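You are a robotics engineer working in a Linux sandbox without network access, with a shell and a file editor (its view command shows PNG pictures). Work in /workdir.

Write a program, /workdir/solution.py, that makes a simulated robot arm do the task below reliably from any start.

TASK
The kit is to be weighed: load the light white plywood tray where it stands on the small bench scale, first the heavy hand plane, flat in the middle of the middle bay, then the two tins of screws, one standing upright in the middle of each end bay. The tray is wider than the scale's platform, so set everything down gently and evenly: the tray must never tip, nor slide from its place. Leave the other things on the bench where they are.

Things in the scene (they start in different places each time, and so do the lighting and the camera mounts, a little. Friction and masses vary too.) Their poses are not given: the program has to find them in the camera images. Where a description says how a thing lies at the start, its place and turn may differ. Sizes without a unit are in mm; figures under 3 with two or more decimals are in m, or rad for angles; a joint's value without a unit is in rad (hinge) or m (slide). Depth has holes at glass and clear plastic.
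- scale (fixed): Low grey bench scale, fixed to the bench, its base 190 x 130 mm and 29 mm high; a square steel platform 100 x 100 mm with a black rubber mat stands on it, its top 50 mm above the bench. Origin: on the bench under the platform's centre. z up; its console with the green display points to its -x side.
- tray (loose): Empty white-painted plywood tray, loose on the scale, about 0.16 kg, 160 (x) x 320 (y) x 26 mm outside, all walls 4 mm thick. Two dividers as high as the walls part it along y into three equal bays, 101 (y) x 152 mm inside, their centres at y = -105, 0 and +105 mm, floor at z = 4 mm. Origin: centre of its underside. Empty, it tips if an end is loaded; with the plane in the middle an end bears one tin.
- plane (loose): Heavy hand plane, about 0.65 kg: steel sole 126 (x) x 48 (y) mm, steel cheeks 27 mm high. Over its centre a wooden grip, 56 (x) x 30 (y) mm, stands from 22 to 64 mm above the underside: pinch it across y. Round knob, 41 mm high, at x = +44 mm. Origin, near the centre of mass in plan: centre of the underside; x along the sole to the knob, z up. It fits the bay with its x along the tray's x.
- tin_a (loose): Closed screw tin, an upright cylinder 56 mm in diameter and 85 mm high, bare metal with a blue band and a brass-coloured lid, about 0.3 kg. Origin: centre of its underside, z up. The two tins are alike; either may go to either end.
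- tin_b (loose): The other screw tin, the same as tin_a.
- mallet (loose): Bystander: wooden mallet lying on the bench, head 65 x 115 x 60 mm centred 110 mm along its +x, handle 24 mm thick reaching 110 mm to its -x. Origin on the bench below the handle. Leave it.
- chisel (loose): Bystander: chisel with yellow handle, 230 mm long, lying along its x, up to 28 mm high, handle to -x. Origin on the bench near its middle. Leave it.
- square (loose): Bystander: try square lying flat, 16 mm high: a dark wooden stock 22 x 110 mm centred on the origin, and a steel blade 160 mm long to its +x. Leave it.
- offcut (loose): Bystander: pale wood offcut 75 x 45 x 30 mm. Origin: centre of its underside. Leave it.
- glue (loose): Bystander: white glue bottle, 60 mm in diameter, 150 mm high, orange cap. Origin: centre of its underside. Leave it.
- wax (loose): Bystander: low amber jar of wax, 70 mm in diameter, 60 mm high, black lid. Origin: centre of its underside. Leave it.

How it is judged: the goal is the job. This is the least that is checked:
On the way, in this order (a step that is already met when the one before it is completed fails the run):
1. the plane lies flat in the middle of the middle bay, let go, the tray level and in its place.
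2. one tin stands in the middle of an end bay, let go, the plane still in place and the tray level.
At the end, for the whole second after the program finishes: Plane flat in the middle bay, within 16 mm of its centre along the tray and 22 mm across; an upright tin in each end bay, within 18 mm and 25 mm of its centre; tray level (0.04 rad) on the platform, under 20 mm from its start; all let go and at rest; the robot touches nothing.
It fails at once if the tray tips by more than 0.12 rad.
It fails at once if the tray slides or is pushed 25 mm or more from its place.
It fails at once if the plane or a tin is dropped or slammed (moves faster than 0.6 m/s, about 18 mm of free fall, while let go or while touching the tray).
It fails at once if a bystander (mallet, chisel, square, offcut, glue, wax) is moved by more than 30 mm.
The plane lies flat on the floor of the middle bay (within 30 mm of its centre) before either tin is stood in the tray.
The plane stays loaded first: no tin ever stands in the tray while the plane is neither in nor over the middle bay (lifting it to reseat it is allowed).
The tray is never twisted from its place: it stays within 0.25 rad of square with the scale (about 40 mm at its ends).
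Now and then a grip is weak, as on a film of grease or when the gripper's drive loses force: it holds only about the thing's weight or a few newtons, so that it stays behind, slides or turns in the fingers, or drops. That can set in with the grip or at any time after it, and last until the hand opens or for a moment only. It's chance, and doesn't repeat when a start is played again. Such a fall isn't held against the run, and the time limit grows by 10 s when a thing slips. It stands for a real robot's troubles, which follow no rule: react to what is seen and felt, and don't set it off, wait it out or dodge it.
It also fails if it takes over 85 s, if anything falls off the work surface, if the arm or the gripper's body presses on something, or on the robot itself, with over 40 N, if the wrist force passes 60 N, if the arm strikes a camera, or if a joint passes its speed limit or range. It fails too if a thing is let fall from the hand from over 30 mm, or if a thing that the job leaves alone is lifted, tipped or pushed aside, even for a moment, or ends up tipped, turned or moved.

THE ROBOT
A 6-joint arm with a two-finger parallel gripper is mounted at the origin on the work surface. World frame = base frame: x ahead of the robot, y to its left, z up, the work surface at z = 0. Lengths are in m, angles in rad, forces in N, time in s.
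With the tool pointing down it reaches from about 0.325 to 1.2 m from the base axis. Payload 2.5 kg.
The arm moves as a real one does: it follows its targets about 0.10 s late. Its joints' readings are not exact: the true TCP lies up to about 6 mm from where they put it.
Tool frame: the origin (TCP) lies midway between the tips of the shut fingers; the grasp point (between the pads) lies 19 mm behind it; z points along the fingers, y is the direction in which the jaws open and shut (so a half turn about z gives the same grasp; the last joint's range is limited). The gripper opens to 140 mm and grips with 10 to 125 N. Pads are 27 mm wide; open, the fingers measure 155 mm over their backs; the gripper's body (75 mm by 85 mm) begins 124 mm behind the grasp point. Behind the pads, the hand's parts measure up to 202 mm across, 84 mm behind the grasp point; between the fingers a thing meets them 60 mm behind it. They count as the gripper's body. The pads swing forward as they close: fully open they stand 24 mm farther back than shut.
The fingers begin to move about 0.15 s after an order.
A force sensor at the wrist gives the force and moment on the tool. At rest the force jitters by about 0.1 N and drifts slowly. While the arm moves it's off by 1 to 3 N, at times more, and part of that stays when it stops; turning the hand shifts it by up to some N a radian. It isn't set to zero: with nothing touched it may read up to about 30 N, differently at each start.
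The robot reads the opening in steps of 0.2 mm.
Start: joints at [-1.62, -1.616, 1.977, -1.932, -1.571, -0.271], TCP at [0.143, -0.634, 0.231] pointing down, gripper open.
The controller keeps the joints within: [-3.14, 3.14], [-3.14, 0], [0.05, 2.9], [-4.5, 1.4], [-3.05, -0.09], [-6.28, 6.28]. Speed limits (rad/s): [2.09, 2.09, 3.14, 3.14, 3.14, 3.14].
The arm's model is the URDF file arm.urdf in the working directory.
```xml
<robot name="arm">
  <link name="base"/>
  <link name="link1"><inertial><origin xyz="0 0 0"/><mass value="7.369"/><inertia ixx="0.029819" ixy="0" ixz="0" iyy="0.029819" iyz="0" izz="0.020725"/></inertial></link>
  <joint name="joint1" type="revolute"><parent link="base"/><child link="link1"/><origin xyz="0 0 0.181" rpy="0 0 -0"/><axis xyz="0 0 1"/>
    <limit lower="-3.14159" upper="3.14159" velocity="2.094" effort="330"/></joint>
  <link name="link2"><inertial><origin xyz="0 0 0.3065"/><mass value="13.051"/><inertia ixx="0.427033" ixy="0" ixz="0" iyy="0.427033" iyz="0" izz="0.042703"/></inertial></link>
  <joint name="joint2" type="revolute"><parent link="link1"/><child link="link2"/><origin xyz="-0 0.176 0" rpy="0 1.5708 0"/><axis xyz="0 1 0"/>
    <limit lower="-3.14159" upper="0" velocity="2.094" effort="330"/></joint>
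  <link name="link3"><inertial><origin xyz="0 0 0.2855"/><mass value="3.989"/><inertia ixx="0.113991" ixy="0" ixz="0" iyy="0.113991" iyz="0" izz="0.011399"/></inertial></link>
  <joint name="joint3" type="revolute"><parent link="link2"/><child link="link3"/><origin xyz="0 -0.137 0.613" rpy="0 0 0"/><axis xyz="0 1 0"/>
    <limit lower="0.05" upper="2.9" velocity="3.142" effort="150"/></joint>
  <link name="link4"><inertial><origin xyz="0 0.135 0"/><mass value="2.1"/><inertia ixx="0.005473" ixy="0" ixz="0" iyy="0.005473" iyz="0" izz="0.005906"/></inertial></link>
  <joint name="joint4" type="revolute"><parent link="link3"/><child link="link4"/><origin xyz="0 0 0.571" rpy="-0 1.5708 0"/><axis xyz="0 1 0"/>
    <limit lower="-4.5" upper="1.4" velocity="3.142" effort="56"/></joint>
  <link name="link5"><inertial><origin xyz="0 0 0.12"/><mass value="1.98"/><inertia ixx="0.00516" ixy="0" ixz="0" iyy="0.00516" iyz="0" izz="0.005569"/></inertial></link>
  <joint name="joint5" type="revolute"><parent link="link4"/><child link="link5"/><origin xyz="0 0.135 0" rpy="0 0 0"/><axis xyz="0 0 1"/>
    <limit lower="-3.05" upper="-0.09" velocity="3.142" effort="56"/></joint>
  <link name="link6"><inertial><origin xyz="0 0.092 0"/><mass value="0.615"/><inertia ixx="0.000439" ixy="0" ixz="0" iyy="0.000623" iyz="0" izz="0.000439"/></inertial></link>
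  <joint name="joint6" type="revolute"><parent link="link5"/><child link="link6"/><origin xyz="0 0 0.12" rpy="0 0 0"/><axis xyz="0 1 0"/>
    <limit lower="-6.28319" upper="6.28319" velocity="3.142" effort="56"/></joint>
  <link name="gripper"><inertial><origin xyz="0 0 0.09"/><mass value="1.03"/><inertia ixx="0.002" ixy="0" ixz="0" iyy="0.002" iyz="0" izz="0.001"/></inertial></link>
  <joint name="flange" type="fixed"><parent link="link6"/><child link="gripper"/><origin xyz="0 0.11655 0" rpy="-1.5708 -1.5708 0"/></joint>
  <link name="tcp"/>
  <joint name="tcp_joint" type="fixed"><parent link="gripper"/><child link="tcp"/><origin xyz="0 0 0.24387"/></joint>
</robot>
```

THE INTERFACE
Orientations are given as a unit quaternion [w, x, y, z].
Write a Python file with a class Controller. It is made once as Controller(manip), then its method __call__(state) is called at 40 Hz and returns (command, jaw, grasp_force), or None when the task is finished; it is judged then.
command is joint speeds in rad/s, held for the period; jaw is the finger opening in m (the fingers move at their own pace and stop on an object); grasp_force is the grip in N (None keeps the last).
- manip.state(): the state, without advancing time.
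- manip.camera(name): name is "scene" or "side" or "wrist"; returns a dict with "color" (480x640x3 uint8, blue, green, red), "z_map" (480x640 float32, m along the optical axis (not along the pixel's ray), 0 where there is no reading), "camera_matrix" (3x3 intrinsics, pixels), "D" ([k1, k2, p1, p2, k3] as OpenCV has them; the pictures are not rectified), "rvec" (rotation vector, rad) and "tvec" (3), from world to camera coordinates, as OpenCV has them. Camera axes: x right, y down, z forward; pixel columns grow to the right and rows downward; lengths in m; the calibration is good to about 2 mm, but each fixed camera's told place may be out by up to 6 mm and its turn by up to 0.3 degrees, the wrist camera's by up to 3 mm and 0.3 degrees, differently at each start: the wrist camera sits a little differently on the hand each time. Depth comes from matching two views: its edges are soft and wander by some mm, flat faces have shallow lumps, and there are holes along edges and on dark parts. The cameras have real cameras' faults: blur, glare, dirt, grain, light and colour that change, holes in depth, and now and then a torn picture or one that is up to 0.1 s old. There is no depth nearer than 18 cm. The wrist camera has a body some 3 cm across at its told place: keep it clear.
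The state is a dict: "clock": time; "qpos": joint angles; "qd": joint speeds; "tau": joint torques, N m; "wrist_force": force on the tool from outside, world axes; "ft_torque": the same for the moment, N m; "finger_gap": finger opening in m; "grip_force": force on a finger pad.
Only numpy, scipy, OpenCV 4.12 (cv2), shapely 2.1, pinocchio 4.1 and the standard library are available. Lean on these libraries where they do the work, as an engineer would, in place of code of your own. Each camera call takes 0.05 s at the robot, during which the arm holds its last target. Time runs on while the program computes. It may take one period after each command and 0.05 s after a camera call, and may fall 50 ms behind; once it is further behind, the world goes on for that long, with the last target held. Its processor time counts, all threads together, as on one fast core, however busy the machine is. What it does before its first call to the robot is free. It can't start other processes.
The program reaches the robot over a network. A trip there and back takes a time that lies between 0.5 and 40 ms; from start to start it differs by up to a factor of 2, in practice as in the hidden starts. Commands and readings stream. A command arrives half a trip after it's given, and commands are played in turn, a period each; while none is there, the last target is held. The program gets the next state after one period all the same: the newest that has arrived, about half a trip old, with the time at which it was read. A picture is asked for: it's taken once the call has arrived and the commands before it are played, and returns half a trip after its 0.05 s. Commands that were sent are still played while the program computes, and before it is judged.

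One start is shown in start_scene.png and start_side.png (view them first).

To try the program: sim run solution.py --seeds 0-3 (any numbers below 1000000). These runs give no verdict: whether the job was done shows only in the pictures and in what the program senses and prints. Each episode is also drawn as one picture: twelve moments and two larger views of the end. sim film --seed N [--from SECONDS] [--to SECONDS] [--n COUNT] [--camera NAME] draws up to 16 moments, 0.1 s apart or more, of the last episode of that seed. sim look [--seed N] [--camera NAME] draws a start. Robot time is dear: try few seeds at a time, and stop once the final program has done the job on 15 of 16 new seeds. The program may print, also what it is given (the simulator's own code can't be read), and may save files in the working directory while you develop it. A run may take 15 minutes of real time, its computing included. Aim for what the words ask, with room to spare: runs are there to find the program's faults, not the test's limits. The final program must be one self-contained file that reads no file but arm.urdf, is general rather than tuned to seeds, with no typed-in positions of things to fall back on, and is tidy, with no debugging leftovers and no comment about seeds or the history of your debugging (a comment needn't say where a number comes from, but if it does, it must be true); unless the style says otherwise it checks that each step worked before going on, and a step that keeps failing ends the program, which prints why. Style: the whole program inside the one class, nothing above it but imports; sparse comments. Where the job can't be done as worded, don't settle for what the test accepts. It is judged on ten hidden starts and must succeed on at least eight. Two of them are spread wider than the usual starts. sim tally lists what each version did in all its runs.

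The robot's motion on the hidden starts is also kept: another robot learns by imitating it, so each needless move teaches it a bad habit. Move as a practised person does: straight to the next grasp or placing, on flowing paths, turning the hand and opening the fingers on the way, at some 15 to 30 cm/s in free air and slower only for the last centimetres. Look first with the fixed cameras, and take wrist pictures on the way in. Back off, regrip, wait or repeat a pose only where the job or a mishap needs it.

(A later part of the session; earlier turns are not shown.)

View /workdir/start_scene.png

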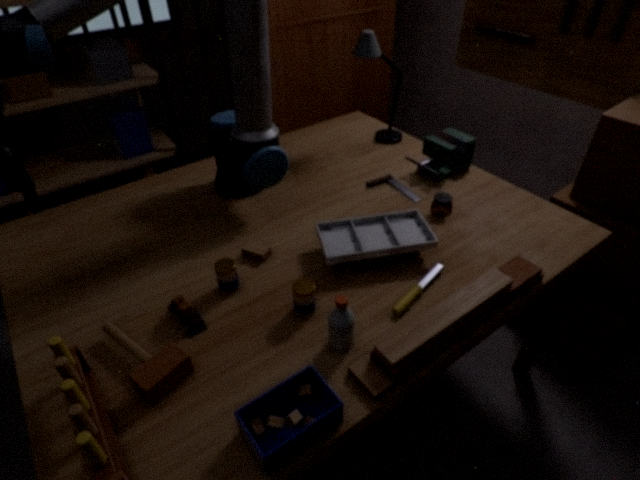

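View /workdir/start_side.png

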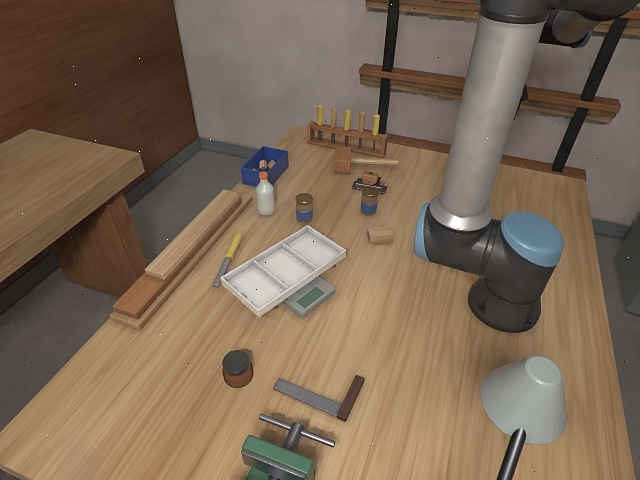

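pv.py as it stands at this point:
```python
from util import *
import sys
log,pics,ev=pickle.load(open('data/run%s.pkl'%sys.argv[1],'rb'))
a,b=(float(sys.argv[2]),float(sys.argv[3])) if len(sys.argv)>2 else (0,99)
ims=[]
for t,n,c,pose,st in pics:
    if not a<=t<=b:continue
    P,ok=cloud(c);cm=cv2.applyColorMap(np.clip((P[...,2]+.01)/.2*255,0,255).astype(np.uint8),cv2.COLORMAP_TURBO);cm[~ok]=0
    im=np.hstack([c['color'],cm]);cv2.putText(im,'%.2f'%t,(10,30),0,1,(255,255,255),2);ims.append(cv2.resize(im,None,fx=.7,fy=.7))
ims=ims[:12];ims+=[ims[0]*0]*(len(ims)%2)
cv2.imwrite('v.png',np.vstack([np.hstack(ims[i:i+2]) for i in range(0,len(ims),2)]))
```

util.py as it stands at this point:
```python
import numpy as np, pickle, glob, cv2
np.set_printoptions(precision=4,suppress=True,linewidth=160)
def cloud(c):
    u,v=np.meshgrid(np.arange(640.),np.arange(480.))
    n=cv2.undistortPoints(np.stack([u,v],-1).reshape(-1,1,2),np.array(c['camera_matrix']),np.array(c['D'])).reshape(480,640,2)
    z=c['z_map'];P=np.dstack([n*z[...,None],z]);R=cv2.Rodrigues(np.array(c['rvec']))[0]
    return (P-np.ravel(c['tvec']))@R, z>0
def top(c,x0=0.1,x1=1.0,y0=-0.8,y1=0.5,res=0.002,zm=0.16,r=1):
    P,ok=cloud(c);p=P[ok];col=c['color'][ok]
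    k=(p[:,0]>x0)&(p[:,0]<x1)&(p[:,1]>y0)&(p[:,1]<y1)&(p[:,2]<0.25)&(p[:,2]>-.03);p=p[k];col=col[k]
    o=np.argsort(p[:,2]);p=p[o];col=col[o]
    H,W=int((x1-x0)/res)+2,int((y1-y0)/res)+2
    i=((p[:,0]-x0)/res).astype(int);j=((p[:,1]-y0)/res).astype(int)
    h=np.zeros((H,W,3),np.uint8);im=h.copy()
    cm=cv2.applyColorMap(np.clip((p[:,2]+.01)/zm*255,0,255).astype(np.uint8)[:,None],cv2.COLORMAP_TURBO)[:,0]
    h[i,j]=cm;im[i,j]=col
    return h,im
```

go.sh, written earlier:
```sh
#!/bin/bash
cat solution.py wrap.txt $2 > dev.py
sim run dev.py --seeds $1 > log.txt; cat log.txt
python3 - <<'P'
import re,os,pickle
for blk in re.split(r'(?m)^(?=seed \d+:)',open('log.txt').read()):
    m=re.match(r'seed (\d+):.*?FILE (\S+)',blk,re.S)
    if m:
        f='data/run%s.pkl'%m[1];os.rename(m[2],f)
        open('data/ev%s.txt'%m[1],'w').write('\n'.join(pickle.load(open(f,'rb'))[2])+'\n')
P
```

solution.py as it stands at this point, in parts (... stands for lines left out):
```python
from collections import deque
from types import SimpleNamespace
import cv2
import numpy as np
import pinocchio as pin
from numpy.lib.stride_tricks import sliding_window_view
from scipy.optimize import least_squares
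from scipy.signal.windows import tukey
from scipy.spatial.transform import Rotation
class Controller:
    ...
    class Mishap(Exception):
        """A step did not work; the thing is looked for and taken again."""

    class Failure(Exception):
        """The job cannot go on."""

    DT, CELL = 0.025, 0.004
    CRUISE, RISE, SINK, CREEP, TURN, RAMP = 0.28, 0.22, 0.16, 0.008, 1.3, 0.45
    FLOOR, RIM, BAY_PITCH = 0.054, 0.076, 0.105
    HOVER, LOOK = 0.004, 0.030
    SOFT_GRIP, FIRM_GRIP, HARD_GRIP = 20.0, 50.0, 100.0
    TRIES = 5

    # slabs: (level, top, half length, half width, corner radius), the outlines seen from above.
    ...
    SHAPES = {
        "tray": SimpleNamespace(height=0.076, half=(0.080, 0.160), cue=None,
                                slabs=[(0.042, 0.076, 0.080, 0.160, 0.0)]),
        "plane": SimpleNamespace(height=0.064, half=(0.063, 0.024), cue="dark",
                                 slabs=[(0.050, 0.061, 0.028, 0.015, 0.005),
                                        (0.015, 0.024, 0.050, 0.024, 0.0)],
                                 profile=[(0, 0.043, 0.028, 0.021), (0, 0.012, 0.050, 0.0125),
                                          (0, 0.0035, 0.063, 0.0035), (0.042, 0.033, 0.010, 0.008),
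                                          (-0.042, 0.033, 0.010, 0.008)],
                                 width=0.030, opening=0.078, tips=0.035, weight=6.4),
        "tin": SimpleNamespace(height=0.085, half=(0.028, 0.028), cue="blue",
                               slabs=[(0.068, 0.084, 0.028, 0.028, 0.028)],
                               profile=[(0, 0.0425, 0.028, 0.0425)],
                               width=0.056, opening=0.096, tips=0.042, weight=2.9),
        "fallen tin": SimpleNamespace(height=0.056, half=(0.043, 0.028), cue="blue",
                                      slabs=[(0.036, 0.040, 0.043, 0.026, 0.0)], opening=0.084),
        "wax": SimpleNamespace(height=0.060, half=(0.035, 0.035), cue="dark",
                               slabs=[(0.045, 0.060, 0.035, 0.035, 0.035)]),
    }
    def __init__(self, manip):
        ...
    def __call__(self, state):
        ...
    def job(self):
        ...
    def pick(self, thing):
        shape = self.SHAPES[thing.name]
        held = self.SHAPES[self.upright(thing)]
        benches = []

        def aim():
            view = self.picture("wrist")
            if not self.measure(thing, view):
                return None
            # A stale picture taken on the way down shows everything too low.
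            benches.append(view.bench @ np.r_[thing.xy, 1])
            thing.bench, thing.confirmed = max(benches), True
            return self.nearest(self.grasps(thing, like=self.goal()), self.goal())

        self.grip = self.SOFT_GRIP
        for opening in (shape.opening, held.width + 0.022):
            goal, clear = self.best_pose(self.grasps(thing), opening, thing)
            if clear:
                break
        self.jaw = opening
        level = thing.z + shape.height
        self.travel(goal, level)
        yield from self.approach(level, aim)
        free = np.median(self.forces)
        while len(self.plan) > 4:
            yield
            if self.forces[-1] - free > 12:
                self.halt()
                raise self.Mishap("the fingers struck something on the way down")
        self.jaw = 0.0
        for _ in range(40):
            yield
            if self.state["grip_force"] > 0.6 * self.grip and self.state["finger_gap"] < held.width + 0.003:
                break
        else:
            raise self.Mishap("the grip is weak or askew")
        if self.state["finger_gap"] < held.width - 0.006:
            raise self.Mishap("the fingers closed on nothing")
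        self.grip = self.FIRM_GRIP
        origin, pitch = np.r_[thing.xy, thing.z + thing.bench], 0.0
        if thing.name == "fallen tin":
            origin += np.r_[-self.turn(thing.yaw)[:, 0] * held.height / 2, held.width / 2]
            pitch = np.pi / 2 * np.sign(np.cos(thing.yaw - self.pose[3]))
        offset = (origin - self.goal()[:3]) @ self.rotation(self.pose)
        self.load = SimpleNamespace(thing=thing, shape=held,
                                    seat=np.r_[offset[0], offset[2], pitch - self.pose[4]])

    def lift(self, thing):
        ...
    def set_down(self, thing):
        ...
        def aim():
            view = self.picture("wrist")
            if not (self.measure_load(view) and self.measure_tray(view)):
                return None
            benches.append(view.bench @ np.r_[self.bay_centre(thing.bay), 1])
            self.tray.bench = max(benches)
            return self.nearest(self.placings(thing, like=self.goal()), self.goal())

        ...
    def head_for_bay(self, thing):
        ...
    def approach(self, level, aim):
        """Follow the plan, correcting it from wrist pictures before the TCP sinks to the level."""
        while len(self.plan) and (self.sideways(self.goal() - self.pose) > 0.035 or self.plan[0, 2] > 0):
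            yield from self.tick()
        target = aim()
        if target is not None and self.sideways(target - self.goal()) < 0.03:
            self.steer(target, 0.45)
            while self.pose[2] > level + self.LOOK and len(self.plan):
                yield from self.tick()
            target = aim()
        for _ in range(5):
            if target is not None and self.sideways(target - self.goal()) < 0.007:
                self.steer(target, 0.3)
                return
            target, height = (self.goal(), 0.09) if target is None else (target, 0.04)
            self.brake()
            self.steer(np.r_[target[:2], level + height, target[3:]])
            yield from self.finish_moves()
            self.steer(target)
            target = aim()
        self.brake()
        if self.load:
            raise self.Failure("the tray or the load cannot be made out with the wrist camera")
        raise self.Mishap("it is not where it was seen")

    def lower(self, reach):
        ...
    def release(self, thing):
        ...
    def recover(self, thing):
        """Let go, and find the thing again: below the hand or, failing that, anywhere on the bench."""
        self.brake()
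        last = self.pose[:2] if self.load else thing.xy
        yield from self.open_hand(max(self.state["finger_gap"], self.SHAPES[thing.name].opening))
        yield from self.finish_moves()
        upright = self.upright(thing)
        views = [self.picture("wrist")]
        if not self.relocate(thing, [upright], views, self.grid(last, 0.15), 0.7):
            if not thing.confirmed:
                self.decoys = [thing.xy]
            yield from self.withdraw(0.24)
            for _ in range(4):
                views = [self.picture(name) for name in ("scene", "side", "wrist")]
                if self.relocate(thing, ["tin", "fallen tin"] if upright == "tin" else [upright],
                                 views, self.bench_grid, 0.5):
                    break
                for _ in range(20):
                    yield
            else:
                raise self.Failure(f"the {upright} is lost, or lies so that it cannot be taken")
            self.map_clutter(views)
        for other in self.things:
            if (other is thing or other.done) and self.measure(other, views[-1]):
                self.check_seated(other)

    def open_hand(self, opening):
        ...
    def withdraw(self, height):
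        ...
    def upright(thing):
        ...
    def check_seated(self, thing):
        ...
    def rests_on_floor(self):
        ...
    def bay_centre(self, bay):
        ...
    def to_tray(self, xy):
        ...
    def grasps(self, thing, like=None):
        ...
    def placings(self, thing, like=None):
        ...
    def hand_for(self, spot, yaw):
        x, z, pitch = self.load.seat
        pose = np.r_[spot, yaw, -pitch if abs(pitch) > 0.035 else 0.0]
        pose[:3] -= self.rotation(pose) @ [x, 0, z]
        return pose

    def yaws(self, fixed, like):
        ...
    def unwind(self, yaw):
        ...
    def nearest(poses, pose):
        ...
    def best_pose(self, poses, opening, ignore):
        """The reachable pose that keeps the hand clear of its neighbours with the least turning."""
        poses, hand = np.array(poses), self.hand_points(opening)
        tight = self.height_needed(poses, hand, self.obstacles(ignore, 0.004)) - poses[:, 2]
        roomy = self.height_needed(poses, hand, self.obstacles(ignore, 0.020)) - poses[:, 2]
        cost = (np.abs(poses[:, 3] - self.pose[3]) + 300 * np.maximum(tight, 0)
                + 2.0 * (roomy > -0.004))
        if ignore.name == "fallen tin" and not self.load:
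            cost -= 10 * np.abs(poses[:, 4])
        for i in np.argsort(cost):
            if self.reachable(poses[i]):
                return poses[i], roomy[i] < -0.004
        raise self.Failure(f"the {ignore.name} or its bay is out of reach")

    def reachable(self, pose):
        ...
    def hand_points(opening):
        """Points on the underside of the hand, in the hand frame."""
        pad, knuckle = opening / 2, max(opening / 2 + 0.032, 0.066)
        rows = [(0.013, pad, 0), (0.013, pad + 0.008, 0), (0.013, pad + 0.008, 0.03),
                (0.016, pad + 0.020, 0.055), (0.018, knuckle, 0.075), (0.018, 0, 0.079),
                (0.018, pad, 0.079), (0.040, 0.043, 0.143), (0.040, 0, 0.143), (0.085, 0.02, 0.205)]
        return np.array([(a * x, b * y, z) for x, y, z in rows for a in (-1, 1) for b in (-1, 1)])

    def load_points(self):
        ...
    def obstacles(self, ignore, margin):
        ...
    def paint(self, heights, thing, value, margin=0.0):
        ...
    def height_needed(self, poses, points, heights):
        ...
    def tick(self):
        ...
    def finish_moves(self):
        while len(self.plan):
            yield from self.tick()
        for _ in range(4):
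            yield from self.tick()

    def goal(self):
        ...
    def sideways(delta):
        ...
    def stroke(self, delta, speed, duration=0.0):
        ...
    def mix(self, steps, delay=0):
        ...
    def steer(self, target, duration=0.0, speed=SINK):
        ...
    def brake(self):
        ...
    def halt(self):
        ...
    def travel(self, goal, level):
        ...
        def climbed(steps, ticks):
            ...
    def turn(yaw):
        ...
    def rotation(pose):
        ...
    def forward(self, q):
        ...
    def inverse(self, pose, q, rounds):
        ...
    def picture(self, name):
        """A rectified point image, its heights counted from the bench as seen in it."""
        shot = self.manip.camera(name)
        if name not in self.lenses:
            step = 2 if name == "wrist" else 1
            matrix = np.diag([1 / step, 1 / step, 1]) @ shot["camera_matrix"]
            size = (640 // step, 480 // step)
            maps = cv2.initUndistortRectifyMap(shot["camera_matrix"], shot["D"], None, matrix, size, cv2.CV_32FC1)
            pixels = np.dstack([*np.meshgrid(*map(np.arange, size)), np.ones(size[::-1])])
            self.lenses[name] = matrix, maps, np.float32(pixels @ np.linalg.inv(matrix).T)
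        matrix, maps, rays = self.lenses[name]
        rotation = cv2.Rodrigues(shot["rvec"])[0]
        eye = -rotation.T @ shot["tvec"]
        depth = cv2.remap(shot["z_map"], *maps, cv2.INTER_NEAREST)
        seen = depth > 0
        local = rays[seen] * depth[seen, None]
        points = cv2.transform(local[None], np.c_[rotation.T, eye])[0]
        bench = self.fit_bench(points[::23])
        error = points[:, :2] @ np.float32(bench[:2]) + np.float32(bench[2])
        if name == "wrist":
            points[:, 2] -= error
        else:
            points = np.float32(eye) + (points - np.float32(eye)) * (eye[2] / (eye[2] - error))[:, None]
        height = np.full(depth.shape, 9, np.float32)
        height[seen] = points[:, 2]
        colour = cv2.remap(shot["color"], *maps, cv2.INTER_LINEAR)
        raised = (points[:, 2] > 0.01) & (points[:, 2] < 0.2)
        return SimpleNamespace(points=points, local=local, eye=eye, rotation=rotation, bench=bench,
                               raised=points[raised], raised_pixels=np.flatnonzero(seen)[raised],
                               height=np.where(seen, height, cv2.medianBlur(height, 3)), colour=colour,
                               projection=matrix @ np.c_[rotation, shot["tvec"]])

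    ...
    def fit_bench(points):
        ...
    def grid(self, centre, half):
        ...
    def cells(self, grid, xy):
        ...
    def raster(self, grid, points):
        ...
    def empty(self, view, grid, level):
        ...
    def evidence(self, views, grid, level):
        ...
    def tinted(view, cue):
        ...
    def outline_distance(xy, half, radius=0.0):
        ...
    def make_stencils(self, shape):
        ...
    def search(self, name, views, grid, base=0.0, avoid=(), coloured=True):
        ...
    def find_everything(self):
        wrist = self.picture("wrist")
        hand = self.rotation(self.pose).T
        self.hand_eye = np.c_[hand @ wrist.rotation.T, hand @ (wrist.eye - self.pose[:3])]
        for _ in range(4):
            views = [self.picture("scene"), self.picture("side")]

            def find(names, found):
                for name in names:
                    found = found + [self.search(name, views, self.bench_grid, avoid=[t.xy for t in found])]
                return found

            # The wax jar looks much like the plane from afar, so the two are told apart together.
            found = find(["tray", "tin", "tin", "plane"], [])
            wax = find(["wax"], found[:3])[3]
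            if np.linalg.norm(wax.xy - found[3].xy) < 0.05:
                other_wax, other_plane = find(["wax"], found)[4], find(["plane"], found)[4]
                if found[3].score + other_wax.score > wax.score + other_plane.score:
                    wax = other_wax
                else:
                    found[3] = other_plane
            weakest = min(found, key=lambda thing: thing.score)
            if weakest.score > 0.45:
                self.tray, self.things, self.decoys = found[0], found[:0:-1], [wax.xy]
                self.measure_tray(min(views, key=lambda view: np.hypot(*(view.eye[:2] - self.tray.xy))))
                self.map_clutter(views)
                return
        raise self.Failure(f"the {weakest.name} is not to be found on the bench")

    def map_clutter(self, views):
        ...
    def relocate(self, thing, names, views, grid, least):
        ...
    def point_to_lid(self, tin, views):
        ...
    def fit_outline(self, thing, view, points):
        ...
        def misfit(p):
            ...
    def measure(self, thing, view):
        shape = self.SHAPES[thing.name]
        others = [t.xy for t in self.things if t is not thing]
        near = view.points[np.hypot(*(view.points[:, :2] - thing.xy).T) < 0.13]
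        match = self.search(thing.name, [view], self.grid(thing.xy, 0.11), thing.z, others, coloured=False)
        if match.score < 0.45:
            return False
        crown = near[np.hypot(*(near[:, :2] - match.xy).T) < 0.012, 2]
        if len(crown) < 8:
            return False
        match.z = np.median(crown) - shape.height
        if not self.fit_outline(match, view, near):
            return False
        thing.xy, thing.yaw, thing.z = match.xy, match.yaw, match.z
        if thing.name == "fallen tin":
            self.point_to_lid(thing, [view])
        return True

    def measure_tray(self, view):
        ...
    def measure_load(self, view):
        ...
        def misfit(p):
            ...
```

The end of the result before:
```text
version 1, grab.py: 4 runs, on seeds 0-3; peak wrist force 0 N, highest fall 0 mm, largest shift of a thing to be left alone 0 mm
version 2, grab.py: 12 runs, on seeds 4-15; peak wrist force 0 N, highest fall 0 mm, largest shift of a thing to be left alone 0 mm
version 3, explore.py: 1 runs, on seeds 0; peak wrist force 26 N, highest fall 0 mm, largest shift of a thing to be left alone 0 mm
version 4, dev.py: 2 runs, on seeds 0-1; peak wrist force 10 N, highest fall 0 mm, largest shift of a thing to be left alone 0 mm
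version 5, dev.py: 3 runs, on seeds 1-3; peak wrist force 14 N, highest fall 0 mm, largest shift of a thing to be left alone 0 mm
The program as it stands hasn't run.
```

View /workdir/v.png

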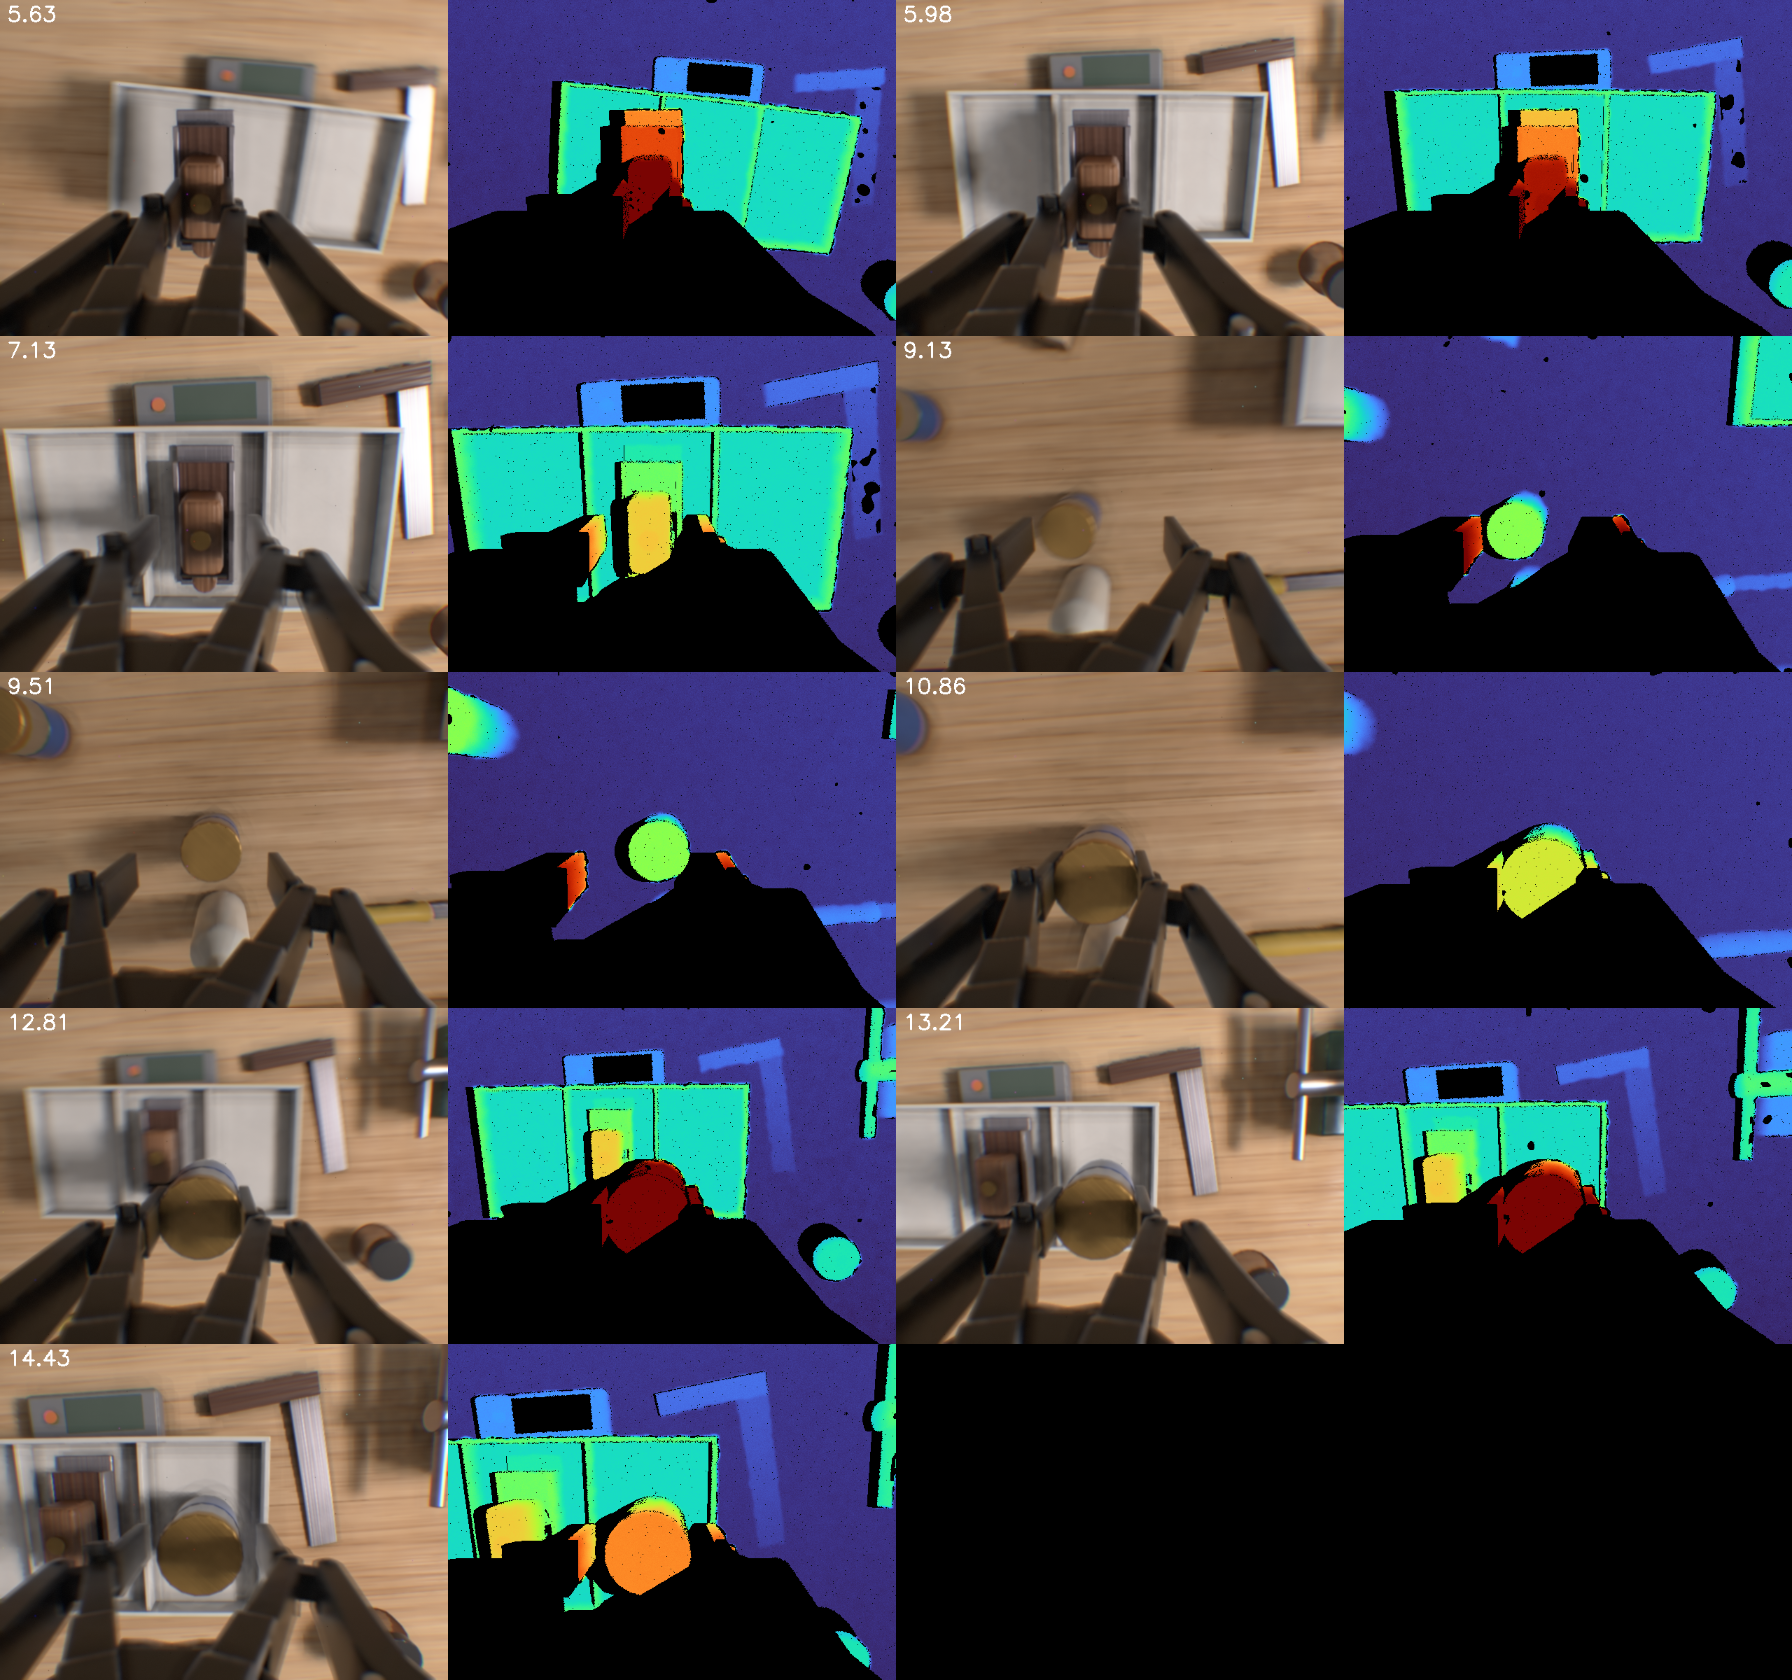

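```bash
cd /workdir; cat ed2.py - > e.py <<'E'
between('''        seen = depth > 0
''','''        bench = self.fit_bench''','''        if name == "wrist":
            if self.hand_eye is None:
                hand = self.rotation(self.pose).T
                self.hand_eye = np.c_[hand @ rotation.T, hand @ (eye - self.pose[:3])]
            x, y, z = cv2.split(cv2.transform(rays * depth[..., None], self.hand_eye))
            outward = np.abs(y) - self.state["finger_gap"] / 2
            depth[(np.abs(x) < 0.022) & (outward > -0.004) & (outward < 0.035) & (z > -0.005)] = 0
        seen = depth > 0
        local = rays[seen] * depth[seen, None]
        points = cv2.transform(local[None], np.c_[rotation.T, eye])[0]
''')
between('''        wrist = self.picture("wrist")
''','''        for _ in range(4):''','''        self.picture("wrist")  # taken at rest, it tells where the camera sits on the hand
''')
rep('''heights counted from the bench as seen in it."""''','''heights counted from the bench as seen in it, fingers left out."""''')
rep("= 0.28, 0.22, 0.16, 0.008","= 0.25, 0.18, 0.16, 0.008")
rep("> 0.035 or self.plan[0, 2] > 0)","> 0.022 or self.plan[0, 2] > 0)")
open('solution.py','w').write(s)
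E
python3 e.py; ./go.sh 4-9; for i in 4 5 6 7 8 9; do echo == $i; grep -E "False|SEATED|LOWER" data/ev$i.txt;  grep load data/ev$i.txt | awk '{printf "%s ", $0}' | sed 's/load True//g'; echo; done
```

```text
seed 4: ran (25.52 s, 0.13 s of it while the program computed)
  peaks (forces smoothed over 0.04 s; joint_speed as a share of its limit): {'wrist_N': 10.0, 'joint_speed': 0.26}
  printed:
    The tray is loaded.
    FILE /workdir/data/tmp14799.pkl
seed 5: ran (27.62 s, 0.3 s of it while the program computed)
  peaks (forces smoothed over 0.04 s; joint_speed as a share of its limit): {'wrist_N': 12.25, 'joint_speed': 0.41}
  printed:
    The tray is loaded.
    FILE /workdir/data/tmp14798.pkl
seed 6: ran (26.39 s, 0.19 s of it while the program computed)
  peaks (forces smoothed over 0.04 s; joint_speed as a share of its limit): {'wrist_N': 14.19, 'joint_speed': 0.28}
  printed:
    The tray is loaded.
    FILE /workdir/data/tmp14804.pkl
seed 7: ran (24.46 s, 0.39 s of it while the program computed)
  peaks (forces smoothed over 0.04 s; joint_speed as a share of its limit): {'wrist_N': 11.14, 'joint_speed': 0.39}
  printed:
    The tray is loaded.
    FILE /workdir/data/tmp14800.pkl
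seed 8: ran (25.78 s, 0.08 s of it while the program computed)
  peaks (forces smoothed over 0.04 s; joint_speed as a share of its limit): {'wrist_N': 12.08, 'joint_speed': 0.3}
  printed:
    The tray is loaded.
    FILE /workdir/data/tmp19140.pkl
seed 9: ran (27.32 s, 0.15 s of it while the program computed)
  peaks (forces smoothed over 0.04 s; joint_speed as a share of its limit): {'wrist_N': 13.8, 'joint_speed': 0.32}
  printed:
    The tray is loaded.
    FILE /workdir/data/tmp19143.pkl
seed 4 drawn, picture: /workdir/pics/film_28_4.png
seed 5 drawn, picture: /workdir/pics/film_28_5.png
seed 6 drawn, picture: /workdir/pics/film_28_6.png
seed 7 drawn, picture: /workdir/pics/film_28_7.png
seed 8 drawn, picture: /workdir/pics/film_28_8.png
seed 9 drawn, picture: /workdir/pics/film_28_9.png
6 run
== 4
7.47 LOWER True -0.9024
7.79 SEATED plane True [ 2.2145 -0.2758] 0.0541
14.79 LOWER True -0.5665
15.07 SEATED tin True [ 2.4515 -0.6067] 0.0539
22.90 LOWER True -0.2759
23.18 SEATED tin True [ 2.2737 -0.6581] 0.0541
4.58  [-0.001  -0.0362  0.0107] 6.02  [-0.0012 -0.0361  0.0146] 6.34  [-0.0012 -0.0362  0.0133] 11.42  [-0.001  -0.0425  0.0097] 13.34  [-0.0007 -0.0424  0.003 ] 13.72  [-0.0009 -0.0424  0.0083] 19.82  [-0.0006 -0.0427 -0.0033] 21.50  [-0.001  -0.0427  0.0039] 21.85  [-0.0008 -0.0426  0.0032] 
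== 5
2.48 measure plane False [ 0.36  -0.224] moved [0. 0.] yaw 0.8378 z 0.0 bench -0.0031
8.96 LOWER True 0.9573
9.28 SEATED plane True [ 1.8848 -0.495 ] 0.0543
16.77 LOWER True 0.2816
17.04 SEATED tin True [ 0.6901 -1.0202] 0.0543
24.99 LOWER True 0.0201
25.27 SEATED tin True [ 0.7482 -0.8416] 0.0545
5.73  [-0.0005 -0.036   0.0117] 7.78  [-0.0011 -0.0358  0.0149] 8.08  [-0.001  -0.0359  0.0132] 13.23  [-0.0012 -0.0423 -0.0059] 15.41  [-0.0012 -0.0423 -0.0039] 15.79  [-0.0007 -0.0424 -0.0115] 21.82  [-0.0008 -0.0423 -0.0091] 23.64  [-0.0002 -0.0424 -0.0191] 23.99  [-0.0005 -0.0424 -0.0155] 
== 6
7.85 LOWER True 1.6453
8.18 SEATED plane True [-2.438   0.8826] 0.0547
14.93 LOWER True 1.2669
15.21 SEATED tin True [-0.6748  0.8995] 0.0548
23.78 LOWER True 1.2231
24.06 SEATED tin True [-1.2091  1.0285] 0.0548
4.47  [-0.0012 -0.0352  0.0195] 6.75  [-0.0005 -0.0353  0.0226] 7.08  [-0.0011 -0.0351  0.0281] 11.78  [-0.0006 -0.042  -0.0057] 13.70  [-0.0008 -0.042  -0.0012] 14.06  [-0.0004 -0.0421 -0.0067] 20.41  [-0.0005 -0.0422  0.0006] 22.58  [-0.0009 -0.0422  0.006 ] 22.91  [-0.0007 -0.0421  0.0071] 
== 7
7.50 LOWER True -0.115
7.83 SEATED plane True [1.611  0.3093] 0.054
14.18 LOWER True -0.0652
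14.45 SEATED tin True [1.3073 1.8581] 0.0541
21.86 LOWER True -0.3086
22.13 SEATED tin True [1.0401 1.7924] 0.054
4.24  [-0.0015 -0.0361  0.0242] 6.17  [-0.0013 -0.0363  0.023 ] 6.53  [-0.0011 -0.0365  0.0186] 11.05  [-0.0014 -0.0425  0.0071] 12.78  [-0.0017 -0.0425  0.0056] 13.15  [-0.0011 -0.0427 -0.0012] 18.96  [-0.0012 -0.0426  0.0015] 20.46  [-0.0011 -0.0426 -0.0006] 20.81  [-0.0008 -0.0426 -0.0031] 
== 8
6.91 LOWER True 0.8039
7.23 SEATED plane True [2.8231 0.3582] 0.0546
14.84 LOWER True 0.787
15.12 SEATED tin True [1.5469 1.734 ] 0.0547
23.07 LOWER True 0.6208
23.35 SEATED tin True [1.5454 1.6799] 0.0546
3.58  [-0.0018 -0.0355  0.0174] 5.68  [-0.0018 -0.0353  0.0162] 6.01  [-0.002  -0.0354  0.0242] 11.23  [-0.0011 -0.0423  0.0015] 13.52  [-0.0008 -0.0422 -0.0014] 13.94  [-0.0011 -0.0424 -0.0016] 19.97  [-0.0014 -0.0424 -0.0022] 21.79  [-0.0012 -0.0422 -0.0041] 22.14  [-0.0015 -0.0423 -0.0003] 
== 9
7.36 LOWER True 1.322
7.68 SEATED plane True [-1.8208  1.5674] 0.0546
15.59 LOWER True 0.4214
15.87 SEATED tin True [-1.6765  0.3589] 0.0547
24.70 LOWER True 0.8389
24.98 SEATED tin True [-1.93    0.0145] 0.0544
4.13  [-0.001  -0.0357  0.0127] 6.21  [-0.0012 -0.0356  0.0184] 6.53  [-0.001  -0.0357  0.0154] 11.78  [-0.0009 -0.0424 -0.0037] 14.22  [-0.0007 -0.0425 -0.007 ] 14.64  [-0.0009 -0.0425 -0.0049] 21.02  [-0.0007 -0.0422 -0.0024] 23.44  [-0.0012 -0.0423  0.0016] 23.77  [-0.0014 -0.0423  0.01  ]
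```

```bash
cd /workdir; head -6 data/ev5.txt; python3 pv.py 5 0.3 6; cat > t3.py <<'E'
from util import *
import sys,time
from solution import Controller
log,pics,ev=pickle.load(open('data/run%s.pkl'%sys.argv[1],'rb'))
it=iter(pics)
class M:
    def state(s):return pics[0][4]
    def camera(s,n):
        t,n2,shot,pose,st=next(it);c.state=st;c.pose=pose;return shot
c=Controller(M());c.find_everything()
v=c.picture('wrist');th=c.things[0];print(th)
m=c.search('plane',[v],c.grid(th.xy,.11),0,[],False);print(m);print(c.measure(th,v),th)
v=c.picture('wrist');m=c.search('plane',[v],c.grid(th.xy,.11),0,[],False);print(m)
E
python3 t3.py 5
```

View /workdir/v.png

```text
0.00 tray True [0.6254 0.1802] moved [-10.5951   4.2084] yaw 2.7202 bench -0.0024
2.48 measure plane False [ 0.36  -0.224] moved [0. 0.] yaw 0.8378 z 0.0 bench -0.0031
3.27 measure plane True [ 0.3584 -0.2179] moved [-1.595   6.0778] yaw 0.9102 z 0.0004 bench -0.0033
4.18 measure plane True [ 0.3583 -0.2185] moved [-0.0797 -0.6082] yaw 0.9089 z 0.0007 bench -0.0034
5.73 load True [-0.0005 -0.036   0.0117]
7.78 load True [-0.0011 -0.0358  0.0149]
namespace(name='plane', xy=array([ 0.36 , -0.224]), z=0.0, yaw=np.float64(0.8377580409572782), score=np.float32(0.7931092), bench=0.0, bay=0, tries=0, confirmed=False, done=False)
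namespace(name='plane', xy=array([ 0.338, -0.226]), z=0, yaw=np.float64(1.9896753472735358), score=np.float32(0.4701993), bench=0.0, bay=0, tries=0, confirmed=False, done=False)
False namespace(name='plane', xy=array([ 0.36 , -0.224]), z=0.0, yaw=np.float64(0.8377580409572782), score=np.float32(0.7931092), bench=0.0, bay=0, tries=0, confirmed=False, done=False)
namespace(name='plane', xy=array([ 0.362, -0.222]), z=0, yaw=np.float64(0.8377580409572782), score=np.float32(0.8322739), bench=0.0, bay=0, tries=0, confirmed=False, done=False)
```

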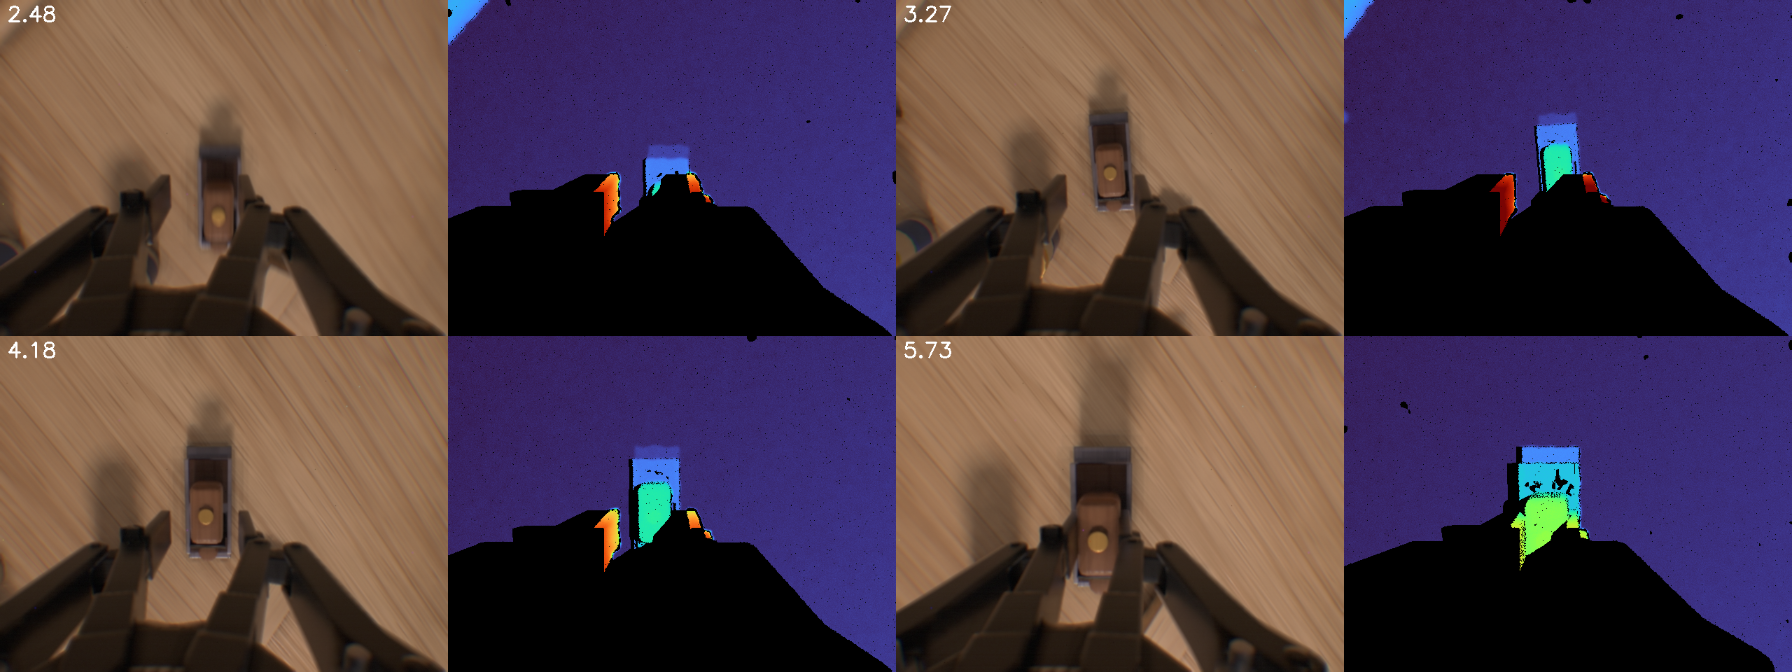

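```bash
cd /workdir; cat ed2.py - > e.py <<'E'
between('''        target = aim()
        if target is not None and self.sideways(target - self.goal()) < 0.03''','''                self.steer(target, 0.3)''','''        target = aim()
        allowed = 0.016 if target is None else 0.008
        if target is None or self.sideways(target - self.goal()) < 0.03:
            if target is not None:
                self.steer(target, 0.45)
            while self.pose[2] > level + self.LOOK and len(self.plan):
                yield from self.tick()
            target = aim()
        for _ in range(5):
            if target is not None and self.sideways(target - self.goal()) < allowed:
''')
rep('''            view = self.picture("wrist")
            if not self.measure(thing, view):''','''            view = self.picture("wrist")
            self.jaw = opening
            if not self.measure(thing, view):''')
rep('''        self.jaw = opening
        level =''','''        self.jaw = shape.opening
        level =''')
rep("(roomy > -0.004))","(roomy > 0))")
rep("roomy[i] < -0.004","roomy[i] <= 0")
rep('''        return np.array([(a * x, b * y, z) for x, y, z in rows''','''        swing = 0.024 * (opening / 0.14) ** 2
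        return np.array([(a * x, b * y, z + swing * (z < 0.06)) for x, y, z in rows''')
rep("abs(pitch) > 0.035","abs(pitch) > 0.045")
rep("if match.score < 0.45:","if match.score < 0.55:")
open('solution.py','w').write(s)
E
python3 e.py
sed -i "s/    def measure_tray(s,v):/    def search(s,*a,**k):\n        m=super().search(*a,**k);s.note('  search',m.name,m.xy,'base',m.z,'score',m.score);return m\n    def measure_tray(s,v):/" wrap.txt
cat > injA.txt <<'E'
    # plane: stays behind, then is dropped in mid-carry; tin 1: dropped in mid-carry; tin 2: slides
    def inject(s,st,r):
        L=s.load
        if not L: return r
        if not hasattr(L,'n'): L.n=0;L.k=0
        L.n+=1;t=L.thing;loose=(r[0],L.shape.width+.003,r[2])
        if t.bay==0 and t.tries==1 and L.n<26: return loose
        if t.bay==0 and t.tries==2 and 28<L.n<36: return loose
        if t.bay==1 and t.tries==1 and 32<L.n<40: return loose
        if t.bay==-1 and t.tries==1 and 40<L.n<43: return loose
        return r
E
./go.sh 10-11 injA.txt; grep -v search data/ev10.txt
```

```text
seed 10: stopped at 37.46 s: the program stopped with an error, or used up its computing time (37.46 s, 0.37 s of it while the program computed)
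  peaks (forces smoothed over 0.04 s; joint_speed as a share of its limit): {'wrist_N': 9.97, 'joint_speed': 0.41}
  printed:
    Traceback (most recent call last):
      File "/workdir/dev.py", line 825, in __call__
        f='/workdir/data/tmp%d.pkl'%os.getpid();pickle.dump((s.log,s.pics,s.ev),open(f,'wb'));print('FILE',f)
                                                ~~~~~~~~~~~^^^^^^^^^^^^^^^^^^^^^^^^^^^^^^^^^^
    OSError: [Errno 27] File too large
    4.5 s, plane: it slipped out of the fingers
    8.3 s, plane: it slipped out of the fingers
    27.5 s, tin: it slipped out of the fingers
    35.3 s, tin: it cannot be seen in its bay
    The tray is loaded.
seed 11: stopped at 42.80 s: the program stopped with an error, or used up its computing time (42.8 s, 0.18 s of it while the program computed)
  peaks (forces smoothed over 0.04 s; joint_speed as a share of its limit): {'wrist_N': 13.22, 'joint_speed': 0.41}
  printed:
    Traceback (most recent call last):
      File "/workdir/dev.py", line 825, in __call__
        f='/workdir/data/tmp%d.pkl'%os.getpid();pickle.dump((s.log,s.pics,s.ev),open(f,'wb'));print('FILE',f)
                                                ~~~~~~~~~~~^^^^^^^^^^^^^^^^^^^^^^^^^^^^^^^^^^
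    OSError: [Errno 27] File too large
    4.7 s, plane: it slipped out of the fingers
    8.4 s, plane: it slipped out of the fingers
    19.8 s, tin: it slipped out of the fingers
    27.6 s, tin: it cannot be seen in its bay
    The tray is loaded.
seed 10 drawn, picture: /workdir/pics/film_30_10.png
seed 11 drawn, picture: /workdir/pics/film_30_11.png
2 run
grep: data/ev10.txt: No such file or directory
```

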